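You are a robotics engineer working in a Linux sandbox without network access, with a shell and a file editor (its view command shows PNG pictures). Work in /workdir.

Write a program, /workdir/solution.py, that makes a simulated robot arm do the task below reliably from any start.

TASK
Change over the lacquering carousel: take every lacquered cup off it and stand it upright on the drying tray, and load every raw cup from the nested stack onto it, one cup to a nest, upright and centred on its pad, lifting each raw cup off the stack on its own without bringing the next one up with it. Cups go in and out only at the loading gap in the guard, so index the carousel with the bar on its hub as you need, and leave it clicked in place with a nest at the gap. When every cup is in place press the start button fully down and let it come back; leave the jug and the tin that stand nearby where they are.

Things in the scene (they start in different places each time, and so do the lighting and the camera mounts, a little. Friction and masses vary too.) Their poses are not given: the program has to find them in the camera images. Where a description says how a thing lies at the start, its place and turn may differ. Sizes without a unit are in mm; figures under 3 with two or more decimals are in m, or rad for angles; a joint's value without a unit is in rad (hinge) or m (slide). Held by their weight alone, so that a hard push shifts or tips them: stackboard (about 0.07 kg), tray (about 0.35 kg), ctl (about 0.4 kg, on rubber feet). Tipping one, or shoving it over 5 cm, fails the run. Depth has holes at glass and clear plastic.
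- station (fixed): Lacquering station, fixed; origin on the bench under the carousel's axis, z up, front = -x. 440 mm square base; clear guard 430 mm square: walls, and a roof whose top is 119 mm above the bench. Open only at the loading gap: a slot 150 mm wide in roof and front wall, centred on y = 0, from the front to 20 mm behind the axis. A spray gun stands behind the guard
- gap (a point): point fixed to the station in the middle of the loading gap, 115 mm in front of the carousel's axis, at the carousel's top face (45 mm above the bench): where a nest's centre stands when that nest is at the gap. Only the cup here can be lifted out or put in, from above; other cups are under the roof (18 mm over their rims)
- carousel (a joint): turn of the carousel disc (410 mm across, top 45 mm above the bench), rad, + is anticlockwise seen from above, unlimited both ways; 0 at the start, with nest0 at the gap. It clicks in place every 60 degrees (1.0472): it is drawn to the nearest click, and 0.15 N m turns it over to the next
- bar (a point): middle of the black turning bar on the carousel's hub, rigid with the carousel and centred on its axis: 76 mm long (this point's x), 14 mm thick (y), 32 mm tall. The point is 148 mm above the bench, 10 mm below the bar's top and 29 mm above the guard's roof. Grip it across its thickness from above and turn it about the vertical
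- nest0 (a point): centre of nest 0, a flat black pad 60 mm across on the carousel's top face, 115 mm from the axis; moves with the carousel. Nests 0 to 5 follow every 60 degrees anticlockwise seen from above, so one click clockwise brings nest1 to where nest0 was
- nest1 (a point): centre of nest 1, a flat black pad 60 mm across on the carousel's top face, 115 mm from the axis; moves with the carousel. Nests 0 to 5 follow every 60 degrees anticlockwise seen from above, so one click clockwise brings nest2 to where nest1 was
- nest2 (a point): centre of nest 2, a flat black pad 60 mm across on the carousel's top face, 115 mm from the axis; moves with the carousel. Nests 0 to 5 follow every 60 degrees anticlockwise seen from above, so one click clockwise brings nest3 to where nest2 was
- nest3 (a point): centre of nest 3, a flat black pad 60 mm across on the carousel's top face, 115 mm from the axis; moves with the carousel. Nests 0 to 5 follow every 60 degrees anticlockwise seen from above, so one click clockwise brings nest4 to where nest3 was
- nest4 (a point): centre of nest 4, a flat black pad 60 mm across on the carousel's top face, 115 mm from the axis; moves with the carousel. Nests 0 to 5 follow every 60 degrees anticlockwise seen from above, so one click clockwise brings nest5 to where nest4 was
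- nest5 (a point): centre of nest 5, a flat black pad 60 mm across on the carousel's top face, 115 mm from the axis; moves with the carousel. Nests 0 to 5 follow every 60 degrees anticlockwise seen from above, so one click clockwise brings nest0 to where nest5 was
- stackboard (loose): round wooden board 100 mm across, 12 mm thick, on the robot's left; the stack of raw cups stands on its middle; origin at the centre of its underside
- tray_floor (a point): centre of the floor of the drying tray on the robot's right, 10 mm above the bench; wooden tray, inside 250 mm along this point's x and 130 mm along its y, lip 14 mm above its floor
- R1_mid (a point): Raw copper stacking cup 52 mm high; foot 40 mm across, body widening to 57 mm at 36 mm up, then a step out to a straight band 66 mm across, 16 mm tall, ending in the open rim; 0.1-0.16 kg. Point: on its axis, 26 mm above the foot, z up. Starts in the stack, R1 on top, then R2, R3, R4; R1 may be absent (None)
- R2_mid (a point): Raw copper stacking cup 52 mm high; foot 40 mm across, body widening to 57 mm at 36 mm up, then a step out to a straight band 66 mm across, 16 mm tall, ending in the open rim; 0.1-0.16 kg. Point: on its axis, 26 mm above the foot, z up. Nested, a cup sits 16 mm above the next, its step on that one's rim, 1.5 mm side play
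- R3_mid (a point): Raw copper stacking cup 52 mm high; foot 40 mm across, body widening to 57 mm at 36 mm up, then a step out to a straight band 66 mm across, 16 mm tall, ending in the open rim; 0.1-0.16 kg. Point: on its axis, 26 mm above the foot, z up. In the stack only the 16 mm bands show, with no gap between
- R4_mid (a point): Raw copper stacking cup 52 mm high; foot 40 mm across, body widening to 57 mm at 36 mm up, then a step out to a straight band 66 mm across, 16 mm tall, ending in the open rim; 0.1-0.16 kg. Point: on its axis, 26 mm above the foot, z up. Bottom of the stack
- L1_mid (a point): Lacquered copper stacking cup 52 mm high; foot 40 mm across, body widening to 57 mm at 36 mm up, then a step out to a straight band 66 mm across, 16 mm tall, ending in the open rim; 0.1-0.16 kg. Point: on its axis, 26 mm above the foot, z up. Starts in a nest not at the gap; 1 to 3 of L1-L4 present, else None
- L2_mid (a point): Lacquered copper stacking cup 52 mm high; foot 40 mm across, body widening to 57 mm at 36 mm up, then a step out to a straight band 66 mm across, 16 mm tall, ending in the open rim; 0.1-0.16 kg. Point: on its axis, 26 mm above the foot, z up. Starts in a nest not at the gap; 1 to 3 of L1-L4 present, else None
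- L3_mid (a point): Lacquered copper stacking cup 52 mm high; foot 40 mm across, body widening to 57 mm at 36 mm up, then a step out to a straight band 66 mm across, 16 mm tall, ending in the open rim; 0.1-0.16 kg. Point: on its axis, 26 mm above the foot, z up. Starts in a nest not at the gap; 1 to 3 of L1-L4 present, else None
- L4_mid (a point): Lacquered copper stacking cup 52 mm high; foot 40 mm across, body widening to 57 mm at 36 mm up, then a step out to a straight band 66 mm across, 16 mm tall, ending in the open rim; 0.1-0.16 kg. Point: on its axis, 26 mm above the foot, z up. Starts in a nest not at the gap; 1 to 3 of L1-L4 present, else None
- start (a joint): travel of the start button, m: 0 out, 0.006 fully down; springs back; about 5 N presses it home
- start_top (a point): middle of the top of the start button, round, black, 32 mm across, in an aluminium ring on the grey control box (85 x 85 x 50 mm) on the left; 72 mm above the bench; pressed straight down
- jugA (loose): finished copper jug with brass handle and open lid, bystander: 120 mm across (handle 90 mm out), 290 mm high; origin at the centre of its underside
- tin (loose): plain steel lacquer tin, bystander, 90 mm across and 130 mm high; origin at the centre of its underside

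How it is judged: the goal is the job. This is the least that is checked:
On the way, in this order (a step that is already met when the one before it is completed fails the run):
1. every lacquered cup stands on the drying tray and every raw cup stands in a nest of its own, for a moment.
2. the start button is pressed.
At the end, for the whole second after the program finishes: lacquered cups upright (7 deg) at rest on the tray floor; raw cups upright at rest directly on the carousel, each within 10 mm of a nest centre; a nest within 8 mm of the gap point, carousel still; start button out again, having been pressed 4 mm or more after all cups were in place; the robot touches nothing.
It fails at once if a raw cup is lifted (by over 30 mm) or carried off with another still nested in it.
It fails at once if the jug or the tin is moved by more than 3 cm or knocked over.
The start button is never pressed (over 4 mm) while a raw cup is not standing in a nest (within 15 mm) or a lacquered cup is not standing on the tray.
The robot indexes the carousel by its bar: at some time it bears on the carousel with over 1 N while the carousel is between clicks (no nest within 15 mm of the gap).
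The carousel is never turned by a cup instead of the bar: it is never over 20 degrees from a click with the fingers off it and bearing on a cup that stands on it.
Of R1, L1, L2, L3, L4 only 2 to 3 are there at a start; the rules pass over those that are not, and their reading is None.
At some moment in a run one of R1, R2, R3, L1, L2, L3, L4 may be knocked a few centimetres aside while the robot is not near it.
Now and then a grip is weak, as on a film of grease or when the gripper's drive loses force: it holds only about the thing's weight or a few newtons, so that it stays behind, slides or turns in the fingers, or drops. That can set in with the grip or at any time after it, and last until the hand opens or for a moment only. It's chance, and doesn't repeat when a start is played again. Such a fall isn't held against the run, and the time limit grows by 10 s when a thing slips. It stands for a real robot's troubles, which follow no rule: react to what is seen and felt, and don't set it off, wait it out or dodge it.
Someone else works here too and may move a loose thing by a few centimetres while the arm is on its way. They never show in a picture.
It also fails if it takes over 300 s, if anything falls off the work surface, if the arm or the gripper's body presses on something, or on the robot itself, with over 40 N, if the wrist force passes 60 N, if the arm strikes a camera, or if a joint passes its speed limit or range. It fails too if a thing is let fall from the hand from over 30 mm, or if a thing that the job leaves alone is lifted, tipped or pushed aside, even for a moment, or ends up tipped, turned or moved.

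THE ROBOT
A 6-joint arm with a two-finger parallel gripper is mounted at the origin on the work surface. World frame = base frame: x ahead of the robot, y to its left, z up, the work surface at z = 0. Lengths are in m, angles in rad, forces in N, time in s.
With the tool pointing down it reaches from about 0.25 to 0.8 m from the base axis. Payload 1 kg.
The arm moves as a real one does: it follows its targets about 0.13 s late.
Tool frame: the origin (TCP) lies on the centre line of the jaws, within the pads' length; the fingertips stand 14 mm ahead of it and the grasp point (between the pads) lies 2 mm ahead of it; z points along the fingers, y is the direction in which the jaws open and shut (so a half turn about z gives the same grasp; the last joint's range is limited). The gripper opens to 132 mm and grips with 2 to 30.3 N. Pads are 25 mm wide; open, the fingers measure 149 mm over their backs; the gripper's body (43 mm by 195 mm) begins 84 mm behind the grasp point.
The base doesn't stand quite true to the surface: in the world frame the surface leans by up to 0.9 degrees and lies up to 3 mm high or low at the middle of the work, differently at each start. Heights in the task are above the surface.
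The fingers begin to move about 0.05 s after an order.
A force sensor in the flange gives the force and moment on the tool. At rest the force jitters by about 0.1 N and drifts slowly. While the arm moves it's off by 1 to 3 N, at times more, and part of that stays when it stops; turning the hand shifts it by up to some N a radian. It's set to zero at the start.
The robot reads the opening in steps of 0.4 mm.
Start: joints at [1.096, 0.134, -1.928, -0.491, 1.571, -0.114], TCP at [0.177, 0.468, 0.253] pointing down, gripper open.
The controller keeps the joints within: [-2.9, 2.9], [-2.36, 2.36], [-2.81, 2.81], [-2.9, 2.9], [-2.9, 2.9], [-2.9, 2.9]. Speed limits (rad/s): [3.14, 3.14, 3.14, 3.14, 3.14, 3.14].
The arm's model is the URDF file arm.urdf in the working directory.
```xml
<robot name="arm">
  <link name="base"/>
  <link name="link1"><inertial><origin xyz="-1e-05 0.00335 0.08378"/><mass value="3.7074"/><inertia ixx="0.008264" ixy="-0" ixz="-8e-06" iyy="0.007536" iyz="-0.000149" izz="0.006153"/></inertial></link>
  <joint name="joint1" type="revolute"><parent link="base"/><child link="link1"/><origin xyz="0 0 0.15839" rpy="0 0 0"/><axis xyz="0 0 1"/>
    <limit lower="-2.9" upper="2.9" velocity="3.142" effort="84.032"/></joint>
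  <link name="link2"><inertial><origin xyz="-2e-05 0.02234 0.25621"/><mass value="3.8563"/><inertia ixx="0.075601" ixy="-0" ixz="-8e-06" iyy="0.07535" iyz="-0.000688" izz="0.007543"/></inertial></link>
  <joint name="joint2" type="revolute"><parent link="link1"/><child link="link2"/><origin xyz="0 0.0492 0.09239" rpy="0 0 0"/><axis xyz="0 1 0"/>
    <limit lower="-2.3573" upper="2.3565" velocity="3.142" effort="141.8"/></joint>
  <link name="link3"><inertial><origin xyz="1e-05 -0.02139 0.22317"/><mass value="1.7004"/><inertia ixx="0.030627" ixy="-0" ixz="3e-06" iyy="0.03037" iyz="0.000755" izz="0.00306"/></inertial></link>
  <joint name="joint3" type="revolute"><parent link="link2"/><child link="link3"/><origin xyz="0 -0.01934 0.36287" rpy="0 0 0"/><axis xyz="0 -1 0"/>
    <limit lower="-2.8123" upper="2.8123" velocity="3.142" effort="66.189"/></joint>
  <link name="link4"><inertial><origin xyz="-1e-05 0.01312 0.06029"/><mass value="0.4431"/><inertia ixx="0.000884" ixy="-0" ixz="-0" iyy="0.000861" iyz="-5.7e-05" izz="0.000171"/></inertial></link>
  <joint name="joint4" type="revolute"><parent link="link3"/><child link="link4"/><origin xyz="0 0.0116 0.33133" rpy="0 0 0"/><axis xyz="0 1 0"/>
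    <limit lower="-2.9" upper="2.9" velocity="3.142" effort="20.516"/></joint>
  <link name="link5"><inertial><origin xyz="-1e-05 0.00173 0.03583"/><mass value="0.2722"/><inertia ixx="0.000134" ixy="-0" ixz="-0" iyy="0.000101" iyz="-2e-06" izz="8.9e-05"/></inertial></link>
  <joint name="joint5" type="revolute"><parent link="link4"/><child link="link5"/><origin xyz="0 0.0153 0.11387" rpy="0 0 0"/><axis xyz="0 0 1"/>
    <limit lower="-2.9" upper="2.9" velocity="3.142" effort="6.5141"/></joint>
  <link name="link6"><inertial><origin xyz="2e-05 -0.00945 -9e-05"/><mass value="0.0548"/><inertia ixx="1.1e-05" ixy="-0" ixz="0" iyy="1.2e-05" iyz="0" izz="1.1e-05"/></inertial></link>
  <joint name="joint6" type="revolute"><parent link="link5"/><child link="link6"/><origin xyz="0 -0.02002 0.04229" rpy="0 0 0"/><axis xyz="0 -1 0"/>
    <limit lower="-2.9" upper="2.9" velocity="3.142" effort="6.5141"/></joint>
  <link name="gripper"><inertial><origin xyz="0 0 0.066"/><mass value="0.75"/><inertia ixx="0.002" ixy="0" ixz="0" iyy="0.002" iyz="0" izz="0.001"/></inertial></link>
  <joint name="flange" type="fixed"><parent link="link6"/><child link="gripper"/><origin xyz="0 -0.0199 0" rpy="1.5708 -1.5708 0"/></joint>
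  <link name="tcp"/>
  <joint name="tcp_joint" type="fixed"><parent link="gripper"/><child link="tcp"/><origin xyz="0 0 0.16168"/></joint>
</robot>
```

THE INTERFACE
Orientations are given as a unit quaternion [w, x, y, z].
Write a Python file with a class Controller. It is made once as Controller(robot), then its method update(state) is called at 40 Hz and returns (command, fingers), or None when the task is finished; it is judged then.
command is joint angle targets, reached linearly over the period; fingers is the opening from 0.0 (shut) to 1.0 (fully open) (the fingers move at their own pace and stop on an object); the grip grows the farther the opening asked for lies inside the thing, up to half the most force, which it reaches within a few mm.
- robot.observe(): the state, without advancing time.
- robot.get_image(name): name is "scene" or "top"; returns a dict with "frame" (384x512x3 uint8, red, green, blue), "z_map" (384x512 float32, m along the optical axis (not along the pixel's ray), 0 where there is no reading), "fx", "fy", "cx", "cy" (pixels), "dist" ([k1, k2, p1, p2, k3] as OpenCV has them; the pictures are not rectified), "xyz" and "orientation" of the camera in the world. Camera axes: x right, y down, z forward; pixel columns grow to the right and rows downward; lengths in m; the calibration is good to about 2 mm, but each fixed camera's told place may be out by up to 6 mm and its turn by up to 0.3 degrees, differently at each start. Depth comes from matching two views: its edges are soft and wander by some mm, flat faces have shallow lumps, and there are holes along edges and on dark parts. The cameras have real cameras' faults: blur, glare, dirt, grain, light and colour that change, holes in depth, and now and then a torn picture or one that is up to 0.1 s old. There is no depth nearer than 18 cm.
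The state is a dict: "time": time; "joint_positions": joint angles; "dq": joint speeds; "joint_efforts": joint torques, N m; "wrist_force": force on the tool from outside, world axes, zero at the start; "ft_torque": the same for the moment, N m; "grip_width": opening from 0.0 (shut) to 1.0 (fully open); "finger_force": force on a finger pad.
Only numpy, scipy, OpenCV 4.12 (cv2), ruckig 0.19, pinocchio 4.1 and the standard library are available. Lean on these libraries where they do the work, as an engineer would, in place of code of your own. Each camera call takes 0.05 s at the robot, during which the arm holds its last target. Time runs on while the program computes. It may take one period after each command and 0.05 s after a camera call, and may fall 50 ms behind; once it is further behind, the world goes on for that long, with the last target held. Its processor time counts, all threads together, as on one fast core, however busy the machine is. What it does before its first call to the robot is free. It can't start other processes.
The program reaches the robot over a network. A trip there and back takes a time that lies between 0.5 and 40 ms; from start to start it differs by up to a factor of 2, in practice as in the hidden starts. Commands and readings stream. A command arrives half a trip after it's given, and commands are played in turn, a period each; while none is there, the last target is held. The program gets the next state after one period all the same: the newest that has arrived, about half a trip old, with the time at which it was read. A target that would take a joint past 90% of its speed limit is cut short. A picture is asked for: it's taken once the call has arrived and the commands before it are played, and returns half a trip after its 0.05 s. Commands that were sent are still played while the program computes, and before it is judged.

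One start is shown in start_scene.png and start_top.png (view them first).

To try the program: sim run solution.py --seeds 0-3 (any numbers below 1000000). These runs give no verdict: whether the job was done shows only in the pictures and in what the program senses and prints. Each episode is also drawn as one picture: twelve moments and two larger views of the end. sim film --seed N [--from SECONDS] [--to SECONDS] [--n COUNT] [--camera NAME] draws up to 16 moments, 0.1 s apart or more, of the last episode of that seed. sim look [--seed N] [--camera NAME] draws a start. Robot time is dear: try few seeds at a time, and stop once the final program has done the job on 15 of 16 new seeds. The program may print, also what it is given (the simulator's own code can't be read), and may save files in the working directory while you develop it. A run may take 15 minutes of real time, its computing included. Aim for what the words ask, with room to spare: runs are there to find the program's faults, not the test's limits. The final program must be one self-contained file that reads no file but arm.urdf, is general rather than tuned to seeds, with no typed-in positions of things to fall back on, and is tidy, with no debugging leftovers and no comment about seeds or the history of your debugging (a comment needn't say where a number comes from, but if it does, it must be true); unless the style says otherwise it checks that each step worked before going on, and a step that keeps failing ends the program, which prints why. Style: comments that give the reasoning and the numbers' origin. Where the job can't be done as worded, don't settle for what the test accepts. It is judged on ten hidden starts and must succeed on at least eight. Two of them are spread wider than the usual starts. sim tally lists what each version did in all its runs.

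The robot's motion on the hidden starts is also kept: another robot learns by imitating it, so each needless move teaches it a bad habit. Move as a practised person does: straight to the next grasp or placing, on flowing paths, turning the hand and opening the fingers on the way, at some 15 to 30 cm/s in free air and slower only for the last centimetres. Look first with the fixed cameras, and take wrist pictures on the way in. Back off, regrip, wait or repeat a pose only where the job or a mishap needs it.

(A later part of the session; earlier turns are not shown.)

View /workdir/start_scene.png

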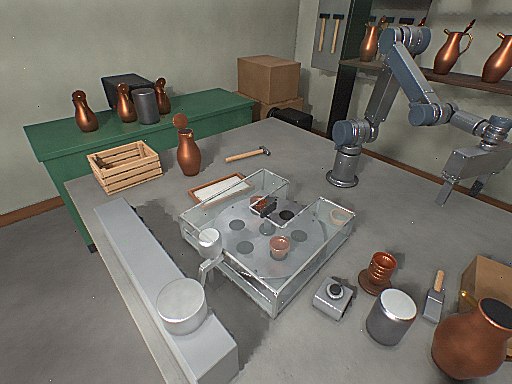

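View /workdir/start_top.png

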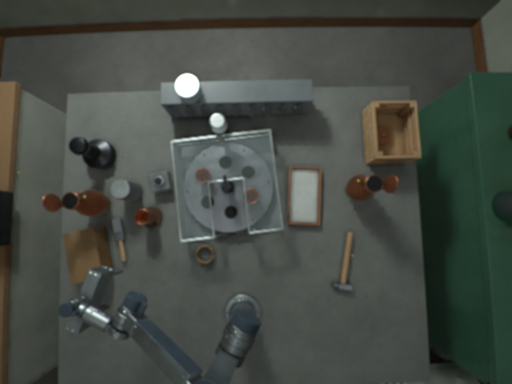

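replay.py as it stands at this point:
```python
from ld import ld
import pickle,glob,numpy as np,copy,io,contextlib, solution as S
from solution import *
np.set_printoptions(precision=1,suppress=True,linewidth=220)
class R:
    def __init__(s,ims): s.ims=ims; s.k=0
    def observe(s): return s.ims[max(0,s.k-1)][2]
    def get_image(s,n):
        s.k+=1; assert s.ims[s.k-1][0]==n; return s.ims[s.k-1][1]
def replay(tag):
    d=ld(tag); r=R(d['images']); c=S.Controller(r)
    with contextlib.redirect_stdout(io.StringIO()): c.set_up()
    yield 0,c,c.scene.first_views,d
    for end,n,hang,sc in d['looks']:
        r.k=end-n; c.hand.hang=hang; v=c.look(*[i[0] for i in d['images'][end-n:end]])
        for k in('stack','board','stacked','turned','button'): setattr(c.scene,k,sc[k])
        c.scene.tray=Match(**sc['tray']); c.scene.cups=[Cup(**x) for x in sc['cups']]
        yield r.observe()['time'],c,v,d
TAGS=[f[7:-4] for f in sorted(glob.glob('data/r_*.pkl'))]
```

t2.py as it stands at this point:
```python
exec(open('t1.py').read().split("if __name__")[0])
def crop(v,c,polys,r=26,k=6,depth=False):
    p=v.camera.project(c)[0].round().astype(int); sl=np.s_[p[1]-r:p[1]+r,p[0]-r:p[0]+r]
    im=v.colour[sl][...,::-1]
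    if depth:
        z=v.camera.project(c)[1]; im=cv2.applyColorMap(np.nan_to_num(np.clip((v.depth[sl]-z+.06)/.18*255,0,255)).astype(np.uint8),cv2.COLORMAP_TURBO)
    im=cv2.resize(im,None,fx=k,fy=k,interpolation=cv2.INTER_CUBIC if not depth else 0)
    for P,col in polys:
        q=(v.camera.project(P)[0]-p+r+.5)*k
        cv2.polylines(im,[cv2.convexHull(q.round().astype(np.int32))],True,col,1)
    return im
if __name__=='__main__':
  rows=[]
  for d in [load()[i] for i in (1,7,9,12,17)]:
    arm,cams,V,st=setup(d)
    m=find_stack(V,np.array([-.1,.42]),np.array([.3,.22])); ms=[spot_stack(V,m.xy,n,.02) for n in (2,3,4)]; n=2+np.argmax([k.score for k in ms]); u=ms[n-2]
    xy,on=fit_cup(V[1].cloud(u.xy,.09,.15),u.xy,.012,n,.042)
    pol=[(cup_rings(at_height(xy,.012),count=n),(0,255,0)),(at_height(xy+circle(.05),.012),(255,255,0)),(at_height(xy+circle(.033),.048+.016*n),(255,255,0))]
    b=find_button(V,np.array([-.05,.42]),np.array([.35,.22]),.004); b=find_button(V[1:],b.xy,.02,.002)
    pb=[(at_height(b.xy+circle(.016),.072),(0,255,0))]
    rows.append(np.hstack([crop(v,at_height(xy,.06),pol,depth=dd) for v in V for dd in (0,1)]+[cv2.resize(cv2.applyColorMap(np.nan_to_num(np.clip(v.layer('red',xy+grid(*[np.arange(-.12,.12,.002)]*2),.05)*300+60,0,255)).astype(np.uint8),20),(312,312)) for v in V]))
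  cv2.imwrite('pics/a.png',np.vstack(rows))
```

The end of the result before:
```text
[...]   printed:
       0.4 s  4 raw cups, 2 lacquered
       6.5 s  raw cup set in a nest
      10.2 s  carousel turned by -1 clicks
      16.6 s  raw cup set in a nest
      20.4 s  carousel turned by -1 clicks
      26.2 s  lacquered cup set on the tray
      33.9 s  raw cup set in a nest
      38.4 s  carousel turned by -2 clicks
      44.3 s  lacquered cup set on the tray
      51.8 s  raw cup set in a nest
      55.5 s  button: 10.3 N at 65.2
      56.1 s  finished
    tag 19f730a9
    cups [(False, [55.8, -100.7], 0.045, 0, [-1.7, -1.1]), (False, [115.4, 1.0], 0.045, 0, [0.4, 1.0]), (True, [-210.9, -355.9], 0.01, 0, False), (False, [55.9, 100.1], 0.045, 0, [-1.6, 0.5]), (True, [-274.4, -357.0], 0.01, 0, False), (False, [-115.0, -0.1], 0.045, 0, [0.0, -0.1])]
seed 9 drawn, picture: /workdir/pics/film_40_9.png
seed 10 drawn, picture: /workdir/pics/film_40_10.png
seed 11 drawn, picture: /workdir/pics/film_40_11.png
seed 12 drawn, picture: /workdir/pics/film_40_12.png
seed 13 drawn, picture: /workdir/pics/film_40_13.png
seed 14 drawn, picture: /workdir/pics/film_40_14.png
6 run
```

```bash
cd /workdir; cat > t6.py <<'E'
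from replay import *
exec(open('t2.py').read().split("\n",1)[1].split("if __name__")[0])
T=[]
for tag in ('189a23c3','190e99c3','19f730a9','1a0396d3','1b9a48fe'):
  for t,c,v,d in replay(tag):
    sc=c.scene; tip=c.arm.tip(c.robot.observe()['joint_positions'])
    if t==0: b0=sc.button.copy()
    if t>0 and np.linalg.norm(tip[:2]-sc.button)<.06:
        print(tag,'%.1f'%t,tip*1e3,(sc.button-b0)*1e3,[('%s %.2f'%((m.xy-b0)*1e3,m.score)) for m in (find_button(v,sc.button,.051,.003),search([cue(v[1],'dark',.068,lambda d:blob(np.linalg.norm(d,axis=-1)-BUTTON_R,.008),.4)],sc.button,.051,.03,.003))])
        if len(T)<12: T+=[crop(x,at_height(b0,.07),[(at_height(b0+circle(.016),.072),(0,255,0))],r=25) for x in v]
for t,c,v,d in replay('1ba60065'):
    if abs(t-8.5)<.2:
        sc=c.scene; cup=sc.find_stray(v,np.array([-.1,.2]),False)
        for g in ([-.147,.263],[-.12,.26],[-.1,.255]): print(sc.best_pose(v,Cup(False,np.array(g),0.)))
        T+=[crop(x,at_height(cup.xy,.03),[(cup.rings(),(0,255,0))]+[(p,(255,0,0)) for p in sc.stack_solids()],r=25,depth=dd) for x in v for dd in (0,1)]
T+=[T[0]*0]*(-len(T)%6)
cv2.imwrite('pics/a.png',np.vstack([np.hstack(T[i:i+6]) for i in range(0,len(T),6)]))
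E
export OMP_NUM_THREADS=1 OPENBLAS_NUM_THREADS=1; python3 t6.py
```

View /workdir/pics/a.png

```text
189a23c3 57.7 [-24.2 404.5  97. ] [0. 0.] ['[ 19.7 -22.5] 1.39', '[0.2 1.4] 1.02']
189a23c3 58.6 [ -4.4 384.9  97.1] [ 19.8 -22.7] ['[-0.3  1.1] 1.16', '[-0.3  1.1] 1.16']
189a23c3 59.5 [-24.6 409.   97.1] [-0.3  1.1] ['[2.9 0.6] 1.39', '[2.  0.8] 1.12']
189a23c3 61.6 [-20.5 407.9 106.5] [3.2 0.6] ['[1.1 1.2] 1.26', '[-0.   1.4] 1.04']
190e99c3 56.3 [-45.8 376.6  98.7] [-0. -0.] ['[1.6 1.3] 1.46', '[1.7 1.3] 1.45']
190e99c3 58.2 [-42.5 378.3 107. ] [1.6 1.3] ['[1.9 1.3] 1.88', '[1.9 1.3] 1.80']
19f730a9 54.1 [-32.2 317.2  97.1] [-0.  0.] ['[0.9 0.7] 1.48', '[0.9 0.7] 1.48']
19f730a9 56.3 [-30.7 320.  105.6] [0.9 0.7] ['[0.9 0.5] 1.51', '[0.9 0.5] 1.51']
1a0396d3 43.9 [ 20.8 300.3  97.2] [ 0. -0.] ['[3.3 2.6] 0.57', '[3.3 2.6] 0.57']
1a0396d3 44.2 [ 21.7 302.7  98.2] [ 0. -0.] ['[3.4 2.6] 0.63', '[3.4 2.6] 0.63']
1a0396d3 46.3 [ 24.9 306.2 106.1] [3.4 2.6] ['[3.6 2.4] 0.71', '[3.6 2.4] 0.71']
1b9a48fe 44.1 [-40.2 375.6  97.1] [0. 0.] ['[0.6 0.4] 1.55', '[0.6 0.4] 1.51']
1b9a48fe 46.1 [-39.5 379.4 106.6] [0.6 0.4] ['[0.6 0.3] 1.62', '[0.6 0.4] 1.54']
(np.float64(2.985532921950373), Cup(lacquered=False, xy=array([-0.1,  0.3]), floor=0.0, heading=np.float64(2.356194490192345), misses=0, jolted=False, wedged=False, felt=True))
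(np.float64(2.78019992423111), Cup(lacquered=False, xy=array([-0.1,  0.3]), floor=0.0, heading=np.float64(2.356194490192345), misses=0, jolted=False, wedged=False, felt=True))
(np.float64(2.0374568711720955), Cup(lacquered=False, xy=array([-0.1,  0.2]), floor=0.0, heading=np.float64(5.235987755982989), misses=0, jolted=False, wedged=False, felt=True))
```

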